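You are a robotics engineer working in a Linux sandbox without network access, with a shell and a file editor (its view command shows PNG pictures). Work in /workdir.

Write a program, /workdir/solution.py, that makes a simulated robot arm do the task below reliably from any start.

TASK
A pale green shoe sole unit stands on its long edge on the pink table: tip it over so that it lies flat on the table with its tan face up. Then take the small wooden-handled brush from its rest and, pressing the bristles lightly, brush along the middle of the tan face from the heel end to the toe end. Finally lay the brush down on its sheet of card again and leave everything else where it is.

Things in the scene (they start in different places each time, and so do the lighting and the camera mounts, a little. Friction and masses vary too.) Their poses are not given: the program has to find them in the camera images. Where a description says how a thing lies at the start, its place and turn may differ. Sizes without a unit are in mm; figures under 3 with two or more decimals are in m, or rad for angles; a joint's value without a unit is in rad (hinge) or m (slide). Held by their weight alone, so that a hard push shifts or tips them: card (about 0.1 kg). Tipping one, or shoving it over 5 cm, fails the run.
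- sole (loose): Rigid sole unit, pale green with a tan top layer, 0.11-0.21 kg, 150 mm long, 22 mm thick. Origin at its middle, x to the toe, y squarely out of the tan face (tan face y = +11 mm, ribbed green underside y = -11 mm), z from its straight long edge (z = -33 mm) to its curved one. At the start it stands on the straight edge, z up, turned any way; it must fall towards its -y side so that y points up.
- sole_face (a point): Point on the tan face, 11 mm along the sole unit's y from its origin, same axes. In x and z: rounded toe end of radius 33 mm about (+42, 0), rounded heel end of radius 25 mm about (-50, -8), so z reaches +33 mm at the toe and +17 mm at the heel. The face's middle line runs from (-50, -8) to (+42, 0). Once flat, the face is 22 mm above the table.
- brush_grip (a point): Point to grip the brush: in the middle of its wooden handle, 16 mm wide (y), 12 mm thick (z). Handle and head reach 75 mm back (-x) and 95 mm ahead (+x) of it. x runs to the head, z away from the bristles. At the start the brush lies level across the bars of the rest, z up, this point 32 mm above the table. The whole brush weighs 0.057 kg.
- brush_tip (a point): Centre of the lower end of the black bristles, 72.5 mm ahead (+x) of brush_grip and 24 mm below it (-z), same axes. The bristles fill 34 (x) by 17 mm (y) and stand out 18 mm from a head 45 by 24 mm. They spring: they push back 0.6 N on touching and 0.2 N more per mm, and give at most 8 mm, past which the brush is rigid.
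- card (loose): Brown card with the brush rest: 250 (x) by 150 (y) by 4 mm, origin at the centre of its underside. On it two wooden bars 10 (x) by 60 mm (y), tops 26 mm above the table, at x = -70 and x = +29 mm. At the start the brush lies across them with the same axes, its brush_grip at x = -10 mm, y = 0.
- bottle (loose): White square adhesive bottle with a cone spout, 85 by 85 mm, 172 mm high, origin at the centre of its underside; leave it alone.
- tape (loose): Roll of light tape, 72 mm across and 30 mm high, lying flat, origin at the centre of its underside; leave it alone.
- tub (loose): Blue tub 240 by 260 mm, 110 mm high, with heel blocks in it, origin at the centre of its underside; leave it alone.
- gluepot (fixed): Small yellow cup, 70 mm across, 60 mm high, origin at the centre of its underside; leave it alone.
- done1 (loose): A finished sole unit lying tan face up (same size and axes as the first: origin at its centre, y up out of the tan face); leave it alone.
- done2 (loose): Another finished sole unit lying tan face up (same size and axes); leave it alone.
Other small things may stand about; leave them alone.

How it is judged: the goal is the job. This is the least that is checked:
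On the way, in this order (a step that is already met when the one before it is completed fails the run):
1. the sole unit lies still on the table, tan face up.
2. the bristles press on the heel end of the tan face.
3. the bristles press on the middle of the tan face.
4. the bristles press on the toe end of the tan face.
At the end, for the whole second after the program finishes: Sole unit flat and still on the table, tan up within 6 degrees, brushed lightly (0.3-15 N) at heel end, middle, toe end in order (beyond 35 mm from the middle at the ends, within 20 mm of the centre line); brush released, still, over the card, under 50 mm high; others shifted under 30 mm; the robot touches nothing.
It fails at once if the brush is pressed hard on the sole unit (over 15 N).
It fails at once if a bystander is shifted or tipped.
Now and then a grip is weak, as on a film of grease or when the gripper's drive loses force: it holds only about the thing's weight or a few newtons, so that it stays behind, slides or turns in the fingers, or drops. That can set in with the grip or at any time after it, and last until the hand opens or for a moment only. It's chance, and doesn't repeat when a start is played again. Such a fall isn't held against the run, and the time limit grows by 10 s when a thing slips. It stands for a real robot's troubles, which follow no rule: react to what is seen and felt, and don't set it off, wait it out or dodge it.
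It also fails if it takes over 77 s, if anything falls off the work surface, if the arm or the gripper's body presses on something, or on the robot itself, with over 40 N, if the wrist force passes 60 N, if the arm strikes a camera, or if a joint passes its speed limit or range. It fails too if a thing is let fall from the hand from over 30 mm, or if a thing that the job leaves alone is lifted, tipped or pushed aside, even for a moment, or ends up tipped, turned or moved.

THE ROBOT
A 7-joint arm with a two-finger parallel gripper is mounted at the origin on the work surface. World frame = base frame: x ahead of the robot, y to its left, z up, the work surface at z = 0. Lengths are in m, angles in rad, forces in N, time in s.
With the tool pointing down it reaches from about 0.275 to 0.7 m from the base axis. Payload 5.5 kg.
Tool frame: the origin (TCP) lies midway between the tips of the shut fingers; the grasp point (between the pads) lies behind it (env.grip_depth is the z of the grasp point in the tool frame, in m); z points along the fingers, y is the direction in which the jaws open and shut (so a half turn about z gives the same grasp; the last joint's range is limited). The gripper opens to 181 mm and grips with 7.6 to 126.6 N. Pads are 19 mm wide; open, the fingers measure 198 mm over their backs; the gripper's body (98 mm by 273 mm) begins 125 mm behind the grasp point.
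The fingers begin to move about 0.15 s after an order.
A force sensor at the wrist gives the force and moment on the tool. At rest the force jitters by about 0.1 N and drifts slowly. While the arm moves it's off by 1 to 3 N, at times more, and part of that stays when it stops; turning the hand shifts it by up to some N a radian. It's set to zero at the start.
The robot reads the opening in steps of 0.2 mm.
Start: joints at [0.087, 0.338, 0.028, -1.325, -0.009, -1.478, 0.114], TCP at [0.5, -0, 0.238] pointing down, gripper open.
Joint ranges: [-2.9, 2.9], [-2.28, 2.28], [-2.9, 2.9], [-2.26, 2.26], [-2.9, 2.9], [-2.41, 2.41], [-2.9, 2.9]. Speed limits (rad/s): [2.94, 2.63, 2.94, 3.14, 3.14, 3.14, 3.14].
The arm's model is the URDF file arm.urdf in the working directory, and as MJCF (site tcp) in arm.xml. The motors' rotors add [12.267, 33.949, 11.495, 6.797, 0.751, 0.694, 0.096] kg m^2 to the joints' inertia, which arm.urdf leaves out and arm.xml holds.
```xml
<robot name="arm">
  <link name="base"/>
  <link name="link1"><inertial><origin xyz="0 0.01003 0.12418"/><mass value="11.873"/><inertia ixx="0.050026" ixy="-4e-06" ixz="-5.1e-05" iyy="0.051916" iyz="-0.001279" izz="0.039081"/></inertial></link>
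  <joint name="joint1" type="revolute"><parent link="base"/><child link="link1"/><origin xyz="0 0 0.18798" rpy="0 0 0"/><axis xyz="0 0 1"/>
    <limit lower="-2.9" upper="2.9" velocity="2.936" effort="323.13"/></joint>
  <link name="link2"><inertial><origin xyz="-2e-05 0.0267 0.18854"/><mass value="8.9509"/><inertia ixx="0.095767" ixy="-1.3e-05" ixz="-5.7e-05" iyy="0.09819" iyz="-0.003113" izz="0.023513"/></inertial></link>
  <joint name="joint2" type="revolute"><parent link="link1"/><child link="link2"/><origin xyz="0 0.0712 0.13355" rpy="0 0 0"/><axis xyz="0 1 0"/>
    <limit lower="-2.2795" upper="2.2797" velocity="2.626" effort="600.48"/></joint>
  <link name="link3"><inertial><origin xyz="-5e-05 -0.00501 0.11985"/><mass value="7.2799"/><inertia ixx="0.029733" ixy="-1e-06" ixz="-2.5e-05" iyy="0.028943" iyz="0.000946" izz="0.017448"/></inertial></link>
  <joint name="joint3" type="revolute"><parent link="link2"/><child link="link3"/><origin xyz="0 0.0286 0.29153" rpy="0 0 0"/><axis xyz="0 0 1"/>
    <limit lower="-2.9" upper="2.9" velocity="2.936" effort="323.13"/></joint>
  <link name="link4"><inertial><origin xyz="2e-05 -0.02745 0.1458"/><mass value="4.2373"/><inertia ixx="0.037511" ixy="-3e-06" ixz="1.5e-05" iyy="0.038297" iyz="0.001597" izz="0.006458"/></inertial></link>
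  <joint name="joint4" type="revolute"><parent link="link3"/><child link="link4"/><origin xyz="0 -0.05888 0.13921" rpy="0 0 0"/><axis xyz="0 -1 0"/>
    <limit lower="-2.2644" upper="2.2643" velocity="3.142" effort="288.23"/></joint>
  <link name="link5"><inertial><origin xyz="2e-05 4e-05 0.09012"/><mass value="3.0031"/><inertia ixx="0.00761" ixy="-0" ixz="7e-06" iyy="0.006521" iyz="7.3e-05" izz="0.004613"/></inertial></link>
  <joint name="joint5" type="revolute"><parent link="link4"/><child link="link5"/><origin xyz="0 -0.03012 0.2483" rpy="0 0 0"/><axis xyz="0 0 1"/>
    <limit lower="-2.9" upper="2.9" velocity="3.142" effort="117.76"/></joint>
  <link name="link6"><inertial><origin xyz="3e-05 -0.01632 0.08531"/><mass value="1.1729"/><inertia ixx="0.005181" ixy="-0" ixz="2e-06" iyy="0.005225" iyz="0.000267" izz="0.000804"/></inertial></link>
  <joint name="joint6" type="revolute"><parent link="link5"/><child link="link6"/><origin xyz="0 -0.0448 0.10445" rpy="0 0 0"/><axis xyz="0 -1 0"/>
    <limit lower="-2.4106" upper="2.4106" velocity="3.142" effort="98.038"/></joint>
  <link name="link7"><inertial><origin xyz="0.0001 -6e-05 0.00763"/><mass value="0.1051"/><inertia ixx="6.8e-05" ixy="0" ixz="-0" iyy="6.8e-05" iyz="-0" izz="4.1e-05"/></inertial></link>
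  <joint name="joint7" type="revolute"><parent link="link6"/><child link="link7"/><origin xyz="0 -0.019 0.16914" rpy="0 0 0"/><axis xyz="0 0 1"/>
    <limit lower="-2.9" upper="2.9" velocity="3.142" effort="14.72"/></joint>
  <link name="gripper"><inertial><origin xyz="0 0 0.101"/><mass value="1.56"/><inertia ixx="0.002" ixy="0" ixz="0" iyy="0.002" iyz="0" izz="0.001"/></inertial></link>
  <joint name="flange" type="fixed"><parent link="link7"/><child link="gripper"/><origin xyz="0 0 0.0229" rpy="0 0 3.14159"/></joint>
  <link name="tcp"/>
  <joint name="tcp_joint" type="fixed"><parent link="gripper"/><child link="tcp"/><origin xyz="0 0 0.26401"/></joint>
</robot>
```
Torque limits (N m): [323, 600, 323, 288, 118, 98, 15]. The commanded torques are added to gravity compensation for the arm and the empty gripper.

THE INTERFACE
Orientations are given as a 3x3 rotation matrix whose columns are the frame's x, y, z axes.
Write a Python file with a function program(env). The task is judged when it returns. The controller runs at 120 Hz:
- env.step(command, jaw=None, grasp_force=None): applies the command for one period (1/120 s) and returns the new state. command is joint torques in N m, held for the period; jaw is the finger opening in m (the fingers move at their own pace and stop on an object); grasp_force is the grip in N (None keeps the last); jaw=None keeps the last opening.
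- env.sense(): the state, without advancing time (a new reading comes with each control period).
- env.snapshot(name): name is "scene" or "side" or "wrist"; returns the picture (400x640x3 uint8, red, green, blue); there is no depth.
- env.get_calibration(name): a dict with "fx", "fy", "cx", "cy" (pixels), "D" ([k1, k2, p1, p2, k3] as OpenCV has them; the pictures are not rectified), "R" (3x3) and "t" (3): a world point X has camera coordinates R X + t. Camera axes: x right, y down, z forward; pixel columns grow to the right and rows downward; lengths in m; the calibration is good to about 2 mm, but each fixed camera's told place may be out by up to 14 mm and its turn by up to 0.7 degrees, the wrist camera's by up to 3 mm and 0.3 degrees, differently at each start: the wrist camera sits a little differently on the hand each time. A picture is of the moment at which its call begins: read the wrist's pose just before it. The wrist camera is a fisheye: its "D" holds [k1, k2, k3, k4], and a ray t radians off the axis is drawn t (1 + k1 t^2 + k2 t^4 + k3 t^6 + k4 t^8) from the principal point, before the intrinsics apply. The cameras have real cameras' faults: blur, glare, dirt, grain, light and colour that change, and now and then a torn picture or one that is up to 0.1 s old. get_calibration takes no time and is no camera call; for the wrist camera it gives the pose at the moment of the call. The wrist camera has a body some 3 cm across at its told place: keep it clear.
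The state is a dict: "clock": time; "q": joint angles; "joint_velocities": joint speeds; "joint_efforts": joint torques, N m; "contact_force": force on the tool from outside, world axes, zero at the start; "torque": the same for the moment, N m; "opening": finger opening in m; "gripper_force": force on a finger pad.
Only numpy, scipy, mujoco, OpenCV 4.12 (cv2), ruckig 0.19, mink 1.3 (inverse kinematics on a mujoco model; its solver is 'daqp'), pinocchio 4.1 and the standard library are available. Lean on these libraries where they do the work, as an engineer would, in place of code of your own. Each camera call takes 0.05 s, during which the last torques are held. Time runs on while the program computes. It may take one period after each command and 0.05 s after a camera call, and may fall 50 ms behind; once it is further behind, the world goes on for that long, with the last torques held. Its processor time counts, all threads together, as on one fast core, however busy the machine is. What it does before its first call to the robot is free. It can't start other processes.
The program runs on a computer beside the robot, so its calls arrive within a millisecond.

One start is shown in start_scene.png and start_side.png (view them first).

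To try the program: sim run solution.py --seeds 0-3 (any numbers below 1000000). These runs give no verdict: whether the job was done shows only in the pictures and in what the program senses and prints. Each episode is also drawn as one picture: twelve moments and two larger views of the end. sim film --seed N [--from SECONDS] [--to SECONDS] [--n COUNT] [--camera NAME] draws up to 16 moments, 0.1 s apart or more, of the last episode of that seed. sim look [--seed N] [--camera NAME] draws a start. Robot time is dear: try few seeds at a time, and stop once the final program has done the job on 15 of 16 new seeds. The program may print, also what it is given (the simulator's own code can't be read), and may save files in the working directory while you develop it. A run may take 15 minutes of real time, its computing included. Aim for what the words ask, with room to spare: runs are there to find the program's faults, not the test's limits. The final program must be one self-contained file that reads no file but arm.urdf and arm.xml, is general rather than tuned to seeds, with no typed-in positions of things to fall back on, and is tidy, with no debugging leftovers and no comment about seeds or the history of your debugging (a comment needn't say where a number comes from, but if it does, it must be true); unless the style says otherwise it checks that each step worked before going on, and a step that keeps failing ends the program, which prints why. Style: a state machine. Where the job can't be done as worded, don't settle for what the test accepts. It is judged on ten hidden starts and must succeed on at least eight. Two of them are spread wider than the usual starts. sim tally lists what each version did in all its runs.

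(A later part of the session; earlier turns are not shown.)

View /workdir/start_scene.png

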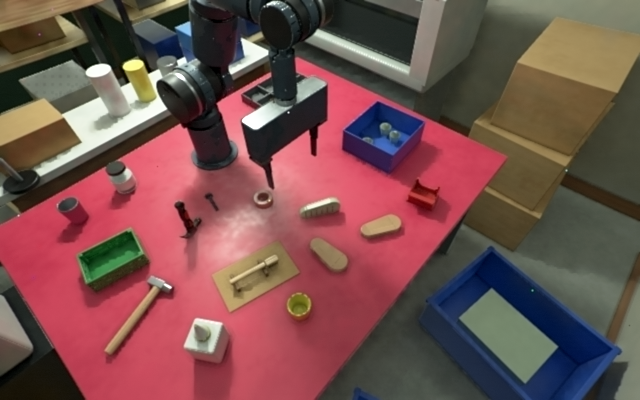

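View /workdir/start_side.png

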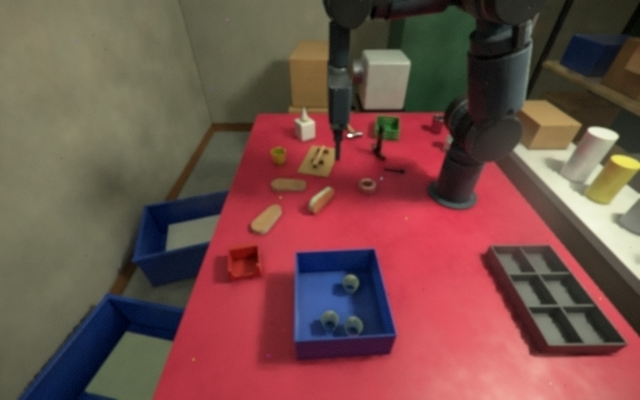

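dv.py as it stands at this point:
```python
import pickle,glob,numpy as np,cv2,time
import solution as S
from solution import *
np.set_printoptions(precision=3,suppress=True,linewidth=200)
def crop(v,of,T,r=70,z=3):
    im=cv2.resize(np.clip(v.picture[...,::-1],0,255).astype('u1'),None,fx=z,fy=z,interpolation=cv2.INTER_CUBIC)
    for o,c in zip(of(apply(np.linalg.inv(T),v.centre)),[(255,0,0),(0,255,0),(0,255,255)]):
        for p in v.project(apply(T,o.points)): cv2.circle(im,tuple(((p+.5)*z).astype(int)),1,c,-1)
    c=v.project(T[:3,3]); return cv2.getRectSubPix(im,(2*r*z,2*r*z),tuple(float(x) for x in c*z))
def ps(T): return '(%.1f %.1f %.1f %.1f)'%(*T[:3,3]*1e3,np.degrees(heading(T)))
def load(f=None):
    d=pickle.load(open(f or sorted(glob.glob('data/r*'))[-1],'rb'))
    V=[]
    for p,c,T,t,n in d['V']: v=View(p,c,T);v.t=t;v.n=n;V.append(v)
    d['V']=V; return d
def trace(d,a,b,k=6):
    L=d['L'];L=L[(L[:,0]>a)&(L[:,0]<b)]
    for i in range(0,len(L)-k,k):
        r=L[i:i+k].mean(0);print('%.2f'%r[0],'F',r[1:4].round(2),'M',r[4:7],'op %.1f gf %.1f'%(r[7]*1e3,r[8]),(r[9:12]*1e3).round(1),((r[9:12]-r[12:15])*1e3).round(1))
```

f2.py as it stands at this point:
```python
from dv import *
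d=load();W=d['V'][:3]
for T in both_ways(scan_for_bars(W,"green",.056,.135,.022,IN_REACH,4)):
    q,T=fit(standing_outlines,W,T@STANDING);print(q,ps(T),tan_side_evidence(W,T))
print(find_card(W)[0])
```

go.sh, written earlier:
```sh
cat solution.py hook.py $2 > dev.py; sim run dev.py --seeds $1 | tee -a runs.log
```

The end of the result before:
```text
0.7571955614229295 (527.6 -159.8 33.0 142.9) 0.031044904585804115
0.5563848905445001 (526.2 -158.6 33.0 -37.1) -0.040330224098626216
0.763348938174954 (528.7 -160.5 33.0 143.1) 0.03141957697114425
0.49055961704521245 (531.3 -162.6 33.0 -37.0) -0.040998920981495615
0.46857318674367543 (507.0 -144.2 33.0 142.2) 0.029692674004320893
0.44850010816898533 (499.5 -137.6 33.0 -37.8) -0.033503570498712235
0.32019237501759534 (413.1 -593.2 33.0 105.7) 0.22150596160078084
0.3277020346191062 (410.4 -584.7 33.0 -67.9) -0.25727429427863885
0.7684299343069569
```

```bash
cd /workdir; sh go.sh 6
```

```text
seed 6: ran (58.08 s, 0.98 s of it while the program computed)
  peaks (forces smoothed over 0.04 s; joint_speed as a share of its limit): {'wrist_N': 16.36, 'joint_speed': 0.5}
  printed:
    data/r22034986.pkl
      0.0 s  survey
      5.3 s  card fits 0.77, standing sole unit 0.76
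      5.3 s  inspect_sole
      8.2 s  fits 0.77, turned round 0.51, tan side +0.022
      8.3 s  tip_sole
      8.3 s  tipping it 50 mm away, turned by 30 deg, cost 0.08
     15.8 s  check_sole
     18.9 s  flat sole unit fits 0.83, redder than its rubber by 0.25
     18.9 s  find_brush
     20.6 s  brush on its rest fits 0.78
     20.6 s  pick_brush
     24.6 s  held brush fits 0.78, slid +2.0 mm, droops +14 deg
     24.6 s  put_back
     28.8 s  find_brush
     31.0 s  brush on its rest fits 0.83
     31.0 s  pick_brush
     35.0 s  held brush fits 0.77, slid +1.5 mm, droops +13 deg
     35.0 s  put_back
     39.1 s  find_brush
     41.3 s  brush on its rest fits 0.84
     41.3 s  pick_brush
     45.3 s  held brush fits 0.79, slid +1.4 mm, droops +13 deg
     45.3 s  put_back
     49.1 s  find_brush
     51.3 s  brush on its rest fits 0.83
     51.3 s  pick_brush
     55.0 s  put_back
     55.6 s  giving up: find_brush was tried 4 times without success
seed 6 drawn, picture: /workdir/pics/film_5_6.png
1 run
```

```bash
cd /workdir; cat > f2.py <<'E'
from dv import *
d=load();trace(d,22.2,29,10);print();trace(d,53.4,55.6,10)
V=[v for v in d['V'] if v.n.startswith('pick')]
g=np.linalg.inv(pose(x=HOLD_X,z=-.0115,roll=np.pi))
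cv2.imwrite('m.png',np.hstack([crop(v,brush_outlines,v.tcp@g,130,2) for v in V]))
E
python3 f2.py; sim film --seed 6 --from 11 --to 25 --n 16 --camera side
```

View /workdir/m.png

View /workdir/pics/film_5_6.png

```text
22.25 F [-0.8  -0.01 -0.95] M [ 0.001  0.02  -0.019] op 42.0 gf 0.0 [517. 242.  62.] [-0.1  0.2 -0.1]
22.33 F [-0.86  0.01 -0.08] M [-0.002  0.019 -0.02 ] op 42.0 gf 0.0 [517.  242.1  60.6] [-0.1  0.2  0. ]
22.41 F [-0.65 -0.05  0.46] M [ 0.001  0.014 -0.019] op 42.0 gf 0.0 [517.  242.   60.5] [-0.1  0.2  0.1]
22.50 F [-0.65  0.34  0.79] M [-0.002  0.022 -0.018] op 42.0 gf 0.0 [517.  242.   58.9] [-0.1  0.1  0.1]
22.58 F [-0.48  0.14  0.55] M [ 0.002  0.014 -0.019] op 42.0 gf 0.0 [517.  242.1  54.7] [-0.1  0.2 -0. ]
22.66 F [-1.04  0.89 -0.43] M [ 0.004  0.023 -0.017] op 42.0 gf 0.0 [517.  242.   49.1] [-0.1  0.1 -0. ]
22.75 F [-0.62  0.42  0.1 ] M [-0.001  0.018 -0.016] op 42.0 gf 0.0 [517.1 241.8  43.3] [ 0. -0. -0.]
22.83 F [-0.22  0.4  -0.09] M [-0.004  0.016 -0.015] op 42.0 gf 0.0 [517.1 241.8  37.4] [ 0. -0. -0.]
22.91 F [-0.63  0.84 -0.  ] M [ 0.004  0.014 -0.023] op 42.0 gf 0.0 [517.1 241.9  31.6] [ 0.  0. -0.]
23.00 F [-0.5   0.59 -0.09] M [-0.008  0.018 -0.015] op 42.0 gf 0.0 [517.1 241.8  26. ] [ 0. -0. -0.]
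23.08 F [-0.79 -0.21 -0.39] M [ 0.001  0.016 -0.013] op 42.0 gf 0.0 [517.1 241.9  22. ] [-0.   0.  -0.1]
23.16 F [-0.74 -0.14 -0.27] M [-0.004  0.013 -0.011] op 42.0 gf 0.0 [517.1 241.9  20.6] [-0.   0.1 -0. ]
23.25 F [-0.51 -0.11  0.26] M [ 0.002  0.021 -0.015] op 42.0 gf 0.0 [517.1 241.9  20.5] [-0.   0.1  0. ]
23.33 F [-0.55 -0.13  0.1 ] M [-0.008  0.019 -0.018] op 42.0 gf 0.0 [517.1 242.   20.6] [0.  0.1 0.1]
23.41 F [-0.57 -0.2   0.16] M [-0.004  0.022 -0.019] op 37.4 gf 0.0 [517.1 241.9  20.5] [-0.   0.1  0. ]
23.50 F [-0.63 -0.09  0.3 ] M [-0.002  0.014 -0.015] op 22.7 gf 3.1 [517.1 242.   20.6] [0.  0.1 0.1]
23.58 F [-0.6  -0.11  0.65] M [ 0.015  0.029 -0.012] op 15.8 gf 30.0 [517.1 242.   20.6] [0.  0.1 0.1]
23.66 F [-0.62 -0.05  0.51] M [ 0.013  0.021 -0.015] op 15.8 gf 30.0 [517.1 241.9  20.6] [0.  0.1 0.1]
23.75 F [-0.67 -0.11 -0.45] M [-0.001  0.019 -0.016] op 15.8 gf 30.0 [517.1 241.9  20.7] [-0.   0.1 -0.2]
23.83 F [-1.03  0.37 -1.09] M [-0.006  0.024 -0.013] op 15.8 gf 30.0 [517.  241.9  22.8] [-0.1  0.  -0.4]
23.91 F [-0.71  0.4  -0.77] M [-0.004  0.023 -0.018] op 15.8 gf 30.0 [517.1 241.8  28.2] [ 0.  -0.1 -0.2]
24.00 F [ 0.19  0.41 -1.06] M [-0.005  0.029 -0.017] op 15.8 gf 30.0 [517.2 241.6  35.4] [ 0.1 -0.2 -0. ]
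24.08 F [ 0.1   0.01 -0.24] M [-0.003  0.022 -0.018] op 15.8 gf 30.0 [517.3 241.5  42.2] [ 0.2 -0.4  0.1]
24.16 F [-0.42 -0.29  0.47] M [-0.     0.028 -0.016] op 15.8 gf 30.0 [517.4 241.4  46.8] [ 0.3 -0.4  0.1]
24.25 F [-0.63 -0.15 -0.27] M [ 0.002  0.027 -0.016] op 15.8 gf 30.0 [517.4 241.4  48.4] [ 0.3 -0.5  0.1]
24.33 F [-0.48 -0.08 -0.62] M [-0.003  0.027 -0.019] op 15.8 gf 30.0 [517.4 241.4  48.5] [ 0.3 -0.5 -0. ]
24.41 F [-0.61 -0.15 -0.69] M [-0.001  0.022 -0.018] op 15.8 gf 30.0 [517.4 241.4  48.5] [ 0.3 -0.5 -0. ]
24.52 F [-0.53 -0.15 -0.65] M [-0.001  0.029 -0.018] op 15.8 gf 30.0 [517.4 241.4  48.5] [ 0.3 -0.5 -0. ]
24.68 F [-0.67 -0.04 -1.14] M [-0.002  0.028 -0.021] op 15.8 gf 30.0 [517.4 241.4  48.7] [ 0.3 -0.5 -0.1]
24.76 F [-1.31 -0.31 -1.42] M [-0.01   0.021 -0.02 ] op 15.8 gf 30.0 [517.5 241.4  50.8] [ 0.4 -0.5 -0.1]
24.85 F [-0.84  0.04 -1.76] M [-0.002  0.027 -0.019] op 15.8 gf 30.0 [517.2 241.7  56.6] [ 0.1 -0.2 -0.1]
24.93 F [ 0.58 -0.28 -1.69] M [ 0.008  0.033 -0.016] op 15.8 gf 30.0 [517.  242.   66.5] [-0.1  0.1 -0.1]
25.01 F [-0.26 -0.52 -1.41] M [-0.001  0.018 -0.016] op 15.8 gf 30.0 [517.  242.   80.5] [-0.1  0.2 -0. ]
25.10 F [ 0.49  1.46 -0.34] M [-0.001  0.03  -0.013] op 15.8 gf 30.0 [517.  242.   96.6] [-0.1  0.1  0.1]
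25.18 F [0.26 1.25 0.31] M [ 0.001  0.022 -0.012] op 15.8 gf 30.0 [517.1 241.9 112.6] [-0.   0.1  0.1]
25.26 F [-0.2  -0.22  0.74] M [-0.01   0.03  -0.014] op 15.8 gf 30.0 [517.1 241.8 126.1] [ 0.  -0.1  0.1]
25.35 F [-0.54 -0.32  1.26] M [ 0.002  0.027 -0.014] op 15.8 gf 30.0 [517.2 241.7 135.5] [ 0.1 -0.2  0.1]
25.43 F [-0.4   0.14  0.53] M [ 0.     0.026 -0.008] op 15.8 gf 30.0 [517.2 241.6 140.7] [ 0.1 -0.2  0.1]
25.51 F [-0.44 -0.17 -0.23] M [-0.006  0.023 -0.014] op 15.8 gf 30.0 [517.3 241.6 142.3] [ 0.2 -0.2 -0. ]
25.60 F [-0.68 -0.45 -0.81] M [-0.029  0.033 -0.01 ] op 15.8 gf 30.0 [517.3 241.7 142.4] [ 0.1 -0.2 -0.1]
25.68 F [-0.7  -0.04 -0.66] M [ 0.013  0.03  -0.013] op 15.8 gf 30.0 [517.5 242.5 142.6] [ 0.1 -0.   0.1]
25.76 F [-0.51  0.25 -0.53] M [ 0.014  0.017 -0.018] op 15.8 gf 30.0 [517.8 243.  142.6] [ 0.1 -0.   0.1]
25.85 F [-0.48 -0.14 -0.2 ] M [-0.001  0.024 -0.016] op 15.8 gf 30.0 [517.8 243.  142.5] [ 0.1 -0.1  0.2]
25.93 F [-0.46 -0.25  0.37] M [-0.01   0.031 -0.021] op 15.8 gf 30.0 [517.7 242.9 140.7] [-0.1 -0.1  0.2]
26.01 F [-0.66 -0.21  1.29] M [-0.011  0.024 -0.012] op 15.8 gf 30.0 [517.7 243.  135.3] [-0.1 -0.   0.1]
26.10 F [-1.01 -0.6   0.84] M [-0.003  0.014 -0.014] op 15.8 gf 30.0 [517.7 243.1 125.6] [-0.1  0.1  0.1]
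26.18 F [-0.17 -0.57 -0.06] M [-0.006  0.023 -0.015] op 15.8 gf 30.0 [517.6 243.2 112. ] [-0.2  0.2 -0. ]
26.26 F [ 0.43 -0.67 -0.46] M [-0.01   0.017 -0.014] op 15.8 gf 30.0 [517.5 243.4  96. ] [-0.2  0.3 -0.1]
26.35 F [-0.98  0.72 -3.22] M [-0.009  0.019 -0.011] op 15.8 gf 30.0 [517.4 243.6  79.8] [-0.4  0.6 -0.2]
26.43 F [-0.89  0.47 -2.47] M [-0.009  0.022 -0.017] op 15.8 gf 30.0 [517.3 243.8  66. ] [-0.5  0.8 -0.2]
26.51 F [-0.92 -0.05 -1.51] M [-0.005  0.026 -0.019] op 15.8 gf 30.0 [517.3 243.9  56.2] [-0.5  0.8 -0.2]
26.60 F [-0.34 -0.04 -1.25] M [-0.013  0.015 -0.012] op 15.8 gf 30.0 [517.4 243.7  50.6] [-0.4  0.6 -0.1]
26.68 F [-0.48  0.15 -0.85] M [-0.013  0.011 -0.012] op 15.8 gf 30.0 [517.4 243.7  48.6] [-0.4  0.6 -0.1]
26.76 F [-0.51  0.06 -0.26] M [-0.009  0.023 -0.013] op 15.8 gf 30.0 [517.4 243.7  48.5] [-0.4  0.7  0. ]
26.85 F [-0.47 -0.   -0.3 ] M [-0.009  0.017 -0.012] op 15.8 gf 30.0 [517.4 243.7  48.5] [-0.4  0.7  0. ]
26.93 F [-0.45  0.03 -0.53] M [-0.004  0.023 -0.014] op 15.8 gf 30.0 [517.6 243.5  48.5] [-0.2  0.4  0. ]
27.01 F [-0.45  0.05 -0.06] M [-0.01   0.015 -0.017] op 15.8 gf 30.0 [517.7 243.2  48.4] [-0.   0.1  0.1]
27.10 F [-0.41  0.25  0.  ] M [-0.013  0.03  -0.019] op 15.8 gf 30.0 [517.8 242.9  47.1] [ 0.  -0.2 -0. ]
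27.18 F [-0.36 -0.06 -0.  ] M [-0.011  0.017 -0.011] op 15.8 gf 30.0 [518.  242.7  44.2] [ 0.2 -0.4 -0. ]
27.26 F [-0.82 -0.42  0.03] M [-0.008  0.022 -0.015] op 15.8 gf 30.0 [518.  242.7  40.2] [ 0.2 -0.4 -0. ]
27.35 F [-1.02 -0.63  0.03] M [-0.007  0.02  -0.016] op 15.8 gf 30.0 [518.  242.8  36. ] [ 0.2 -0.3  0. ]
27.43 F [-0.86  0.18 -1.02] M [-0.007  0.024 -0.015] op 15.8 gf 30.0 [517.9 242.9  31.9] [ 0.1 -0.2 -0. ]
27.51 F [-0.81  0.13 -1.2 ] M [ 0.002  0.016 -0.011] op 15.8 gf 30.0 [517.9 242.9  28.5] [ 0.1 -0.2 -0. ]
27.60 F [-0.45  0.08 -0.82] M [-0.008  0.02  -0.015] op 15.8 gf 30.0 [517.9 242.9  26.9] [ 0.1 -0.2  0. ]
27.68 F [-0.45 -0.02 -0.37] M [-0.007  0.02  -0.015] op 15.8 gf 30.0 [517.9 242.9  26.6] [ 0.1 -0.2  0.1]
27.76 F [-0.48 -0.04  0.04] M [-0.011  0.018 -0.016] op 15.8 gf 30.0 [517.9 242.9  26.6] [ 0.1 -0.2  0.2]
27.85 F [-0.73 -0.05 -0.43] M [-0.007  0.023 -0.014] op 15.8 gf 30.0 [517.8 242.9  25.8] [ 0.1 -0.2  0. ]
27.93 F [-0.57 -0.4  -0.42] M [-0.009  0.022 -0.013] op 15.8 gf 30.0 [517.8 242.9  24.7] [ 0.1 -0.2 -0. ]
28.01 F [-0.39 -0.3  -0.37] M [-0.009  0.02  -0.011] op 15.8 gf 30.0 [517.8 242.9  23.7] [ 0.1 -0.1 -0. ]
28.10 F [-0.6   0.29 -0.27] M [-0.014  0.02  -0.019] op 15.8 gf 30.0 [517.8 242.9  22.8] [ 0.  -0.1 -0. ]
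28.18 F [-0.46  0.05 -0.04] M [-0.013  0.013 -0.014] op 15.8 gf 30.0 [517.8 243.   21.8] [ 0.1 -0.1  0. ]
28.26 F [-1.21  0.02  3.82] M [ 0.007  0.206 -0.012] op 15.8 gf 30.0 [517.8 243.   20.8] [ 0.  -0.1  0. ]
28.35 F [-3.61  0.06 15.69] M [-0.017  0.906 -0.014] op 15.8 gf 30.0 [517.8 243.   20.5] [ 0.  -0.1  0.1]
28.43 F [-2.77  0.17 11.73] M [-0.01   0.662 -0.015] op 16.0 gf 21.2 [517.8 243.   20.5] [ 0.  -0.1  0. ]
28.51 F [-0.53  0.07  0.23] M [ 0.006  0.024 -0.012] op 24.1 gf 0.0 [517.8 243.   20.4] [ 0.  -0.1 -0. ]
28.60 F [-0.5   0.08  0.09] M [ 0.002  0.015 -0.008] op 37.1 gf 0.0 [517.8 243.   20.4] [ 0.  -0.1 -0. ]
28.68 F [-0.47  0.06  0.06] M [-0.     0.018 -0.015] op 41.1 gf 0.0 [517.8 243.   20.4] [ 0.  -0.1  0. ]
28.76 F [-0.47  0.03  0.12] M [ 0.003  0.019 -0.016] op 41.9 gf 0.0 [517.8 243.   20.4] [ 0.  -0.1 -0. ]
28.85 F [-0.51  0.02 -0.1 ] M [ 0.004  0.024 -0.013] op 42.0 gf 0.0 [517.8 243.   20.4] [ 0.  -0.1 -0. ]
28.93 F [-0.79  0.66 -1.72] M [ 0.011  0.014 -0.016] op 42.0 gf 0.0 [517.9 243.   21.7] [ 0.1 -0.  -0.3]

53.45 F [-0.64  0.25  0.23] M [-0.002  0.014 -0.009] op 42.0 gf 0.0 [517.  242.4  38. ] [ 0.  -0.1 -0. ]
53.53 F [-0.86  0.34  0.79] M [ 0.005  0.018 -0.013] op 42.0 gf 0.0 [517.  242.4  32.2] [ 0. -0.  0.]
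53.61 F [-1.52  0.39  0.83] M [ 0.001  0.023 -0.01 ] op 42.0 gf 0.0 [516.9 242.4  26.5] [ 0. -0. -0.]
53.70 F [-0.69  0.13  0.21] M [ 0.003  0.017 -0.016] op 42.0 gf 0.0 [516.9 242.5  22.2] [-0.   0.  -0.1]
53.78 F [-0.68 -0.24 -0.04] M [-0.002  0.021 -0.015] op 42.0 gf 0.0 [516.9 242.6  20.7] [-0.   0.1 -0. ]
53.86 F [-0.54 -0.03  0.12] M [-0.005  0.015 -0.016] op 42.0 gf 0.0 [516.9 242.5  20.6] [-0.   0.1  0.1]
53.95 F [-0.5   0.    0.15] M [ 0.001  0.018 -0.014] op 42.0 gf 0.0 [516.9 242.5  20.6] [-0.   0.1  0.1]
54.03 F [-0.44  0.05  0.04] M [ 0.     0.016 -0.014] op 38.4 gf 0.0 [516.9 242.5  20.6] [-0.   0.1  0.1]
54.11 F [-0.34 -0.05  0.07] M [-0.012 -0.023 -0.019] op 24.3 gf 0.1 [516.9 242.6  20.6] [-0.   0.1  0.1]
54.20 F [-0.77  0.02  0.3 ] M [ 0.021  0.062 -0.002] op 15.8 gf 30.1 [516.9 242.5  20.6] [-0.   0.1  0.1]
54.28 F [-0.43 -0.03  0.22] M [-0.     0.015 -0.009] op 15.8 gf 30.0 [516.9 242.5  20.5] [-0.   0.1  0. ]
54.36 F [-0.47  0.05 -0.52] M [ 0.003  0.016 -0.019] op 15.9 gf 14.1 [516.9 242.6  20.6] [-0.   0.1 -0.2]
54.45 F [-0.26 -0.03 -1.07] M [ 0.01   0.038 -0.01 ] op 16.0 gf 1.7 [516.9 242.5  22.4] [ 0.   0.1 -0.4]
54.53 F [-0.24 -0.13 -0.85] M [ 0.011  0.038 -0.015] op 16.0 gf 1.5 [517.  242.4  27.6] [ 0.1 -0.1 -0.2]
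54.61 F [-0.83 -0.39 -0.51] M [ 0.008  0.038 -0.009] op 15.6 gf 1.1 [517.1 242.3  34.7] [ 0.2 -0.2 -0. ]
54.70 F [-1.16 -0.41  1.67] M [ 0.003  0.017 -0.016] op 5.9 gf 0.0 [517.2 242.2  41. ] [ 0.3 -0.3  0.2]
54.78 F [-0.65 -0.09  0.13] M [ 0.008  0.02  -0.013] op 1.0 gf 0.0 [517.2 242.1  41.9] [ 0.2 -0.4  0.3]
54.86 F [-0.51 -0.18 -0.14] M [ 0.     0.031 -0.015] op 0.5 gf 0.0 [517.2 242.1  41.9] [ 0.2 -0.4  0.3]
55.03 F [-0.43 -0.16  0.02] M [ 0.003  0.019 -0.016] op 0.5 gf 0.0 [517.2 242.1  41.9] [ 0.2 -0.3  0.3]
55.13 F [-0.51 -0.12 -0.05] M [ 0.002  0.027 -0.016] op 0.5 gf 0.0 [517.2 242.1  41.9] [ 0.2 -0.4  0.3]
55.21 F [-0.54 -0.18  0.01] M [ 0.01   0.026 -0.013] op 5.0 gf 0.0 [517.2 242.1  41.9] [ 0.2 -0.4  0.3]
55.30 F [-0.54 -0.11  0.06] M [ 0.006  0.019 -0.015] op 19.8 gf 0.0 [517.2 242.1  41.9] [ 0.2 -0.4  0.2]
55.38 F [-0.54 -0.12  0.04] M [ 0.002  0.021 -0.012] op 35.4 gf 0.0 [517.1 242.1  41.8] [ 0.2 -0.4  0.2]
55.46 F [-0.53 -0.14 -0.11] M [ 0.007  0.021 -0.016] op 40.9 gf 0.0 [517.1 242.1  41.8] [ 0.2 -0.4  0.2]
55.55 F [-0.49 -0.1  -0.17] M [ 0.009  0.022 -0.018] op 41.8 gf 0.0 [517.1 242.1  41.8] [ 0.2 -0.4  0.2]
picture: /workdir/pics/part_3_6.png
```

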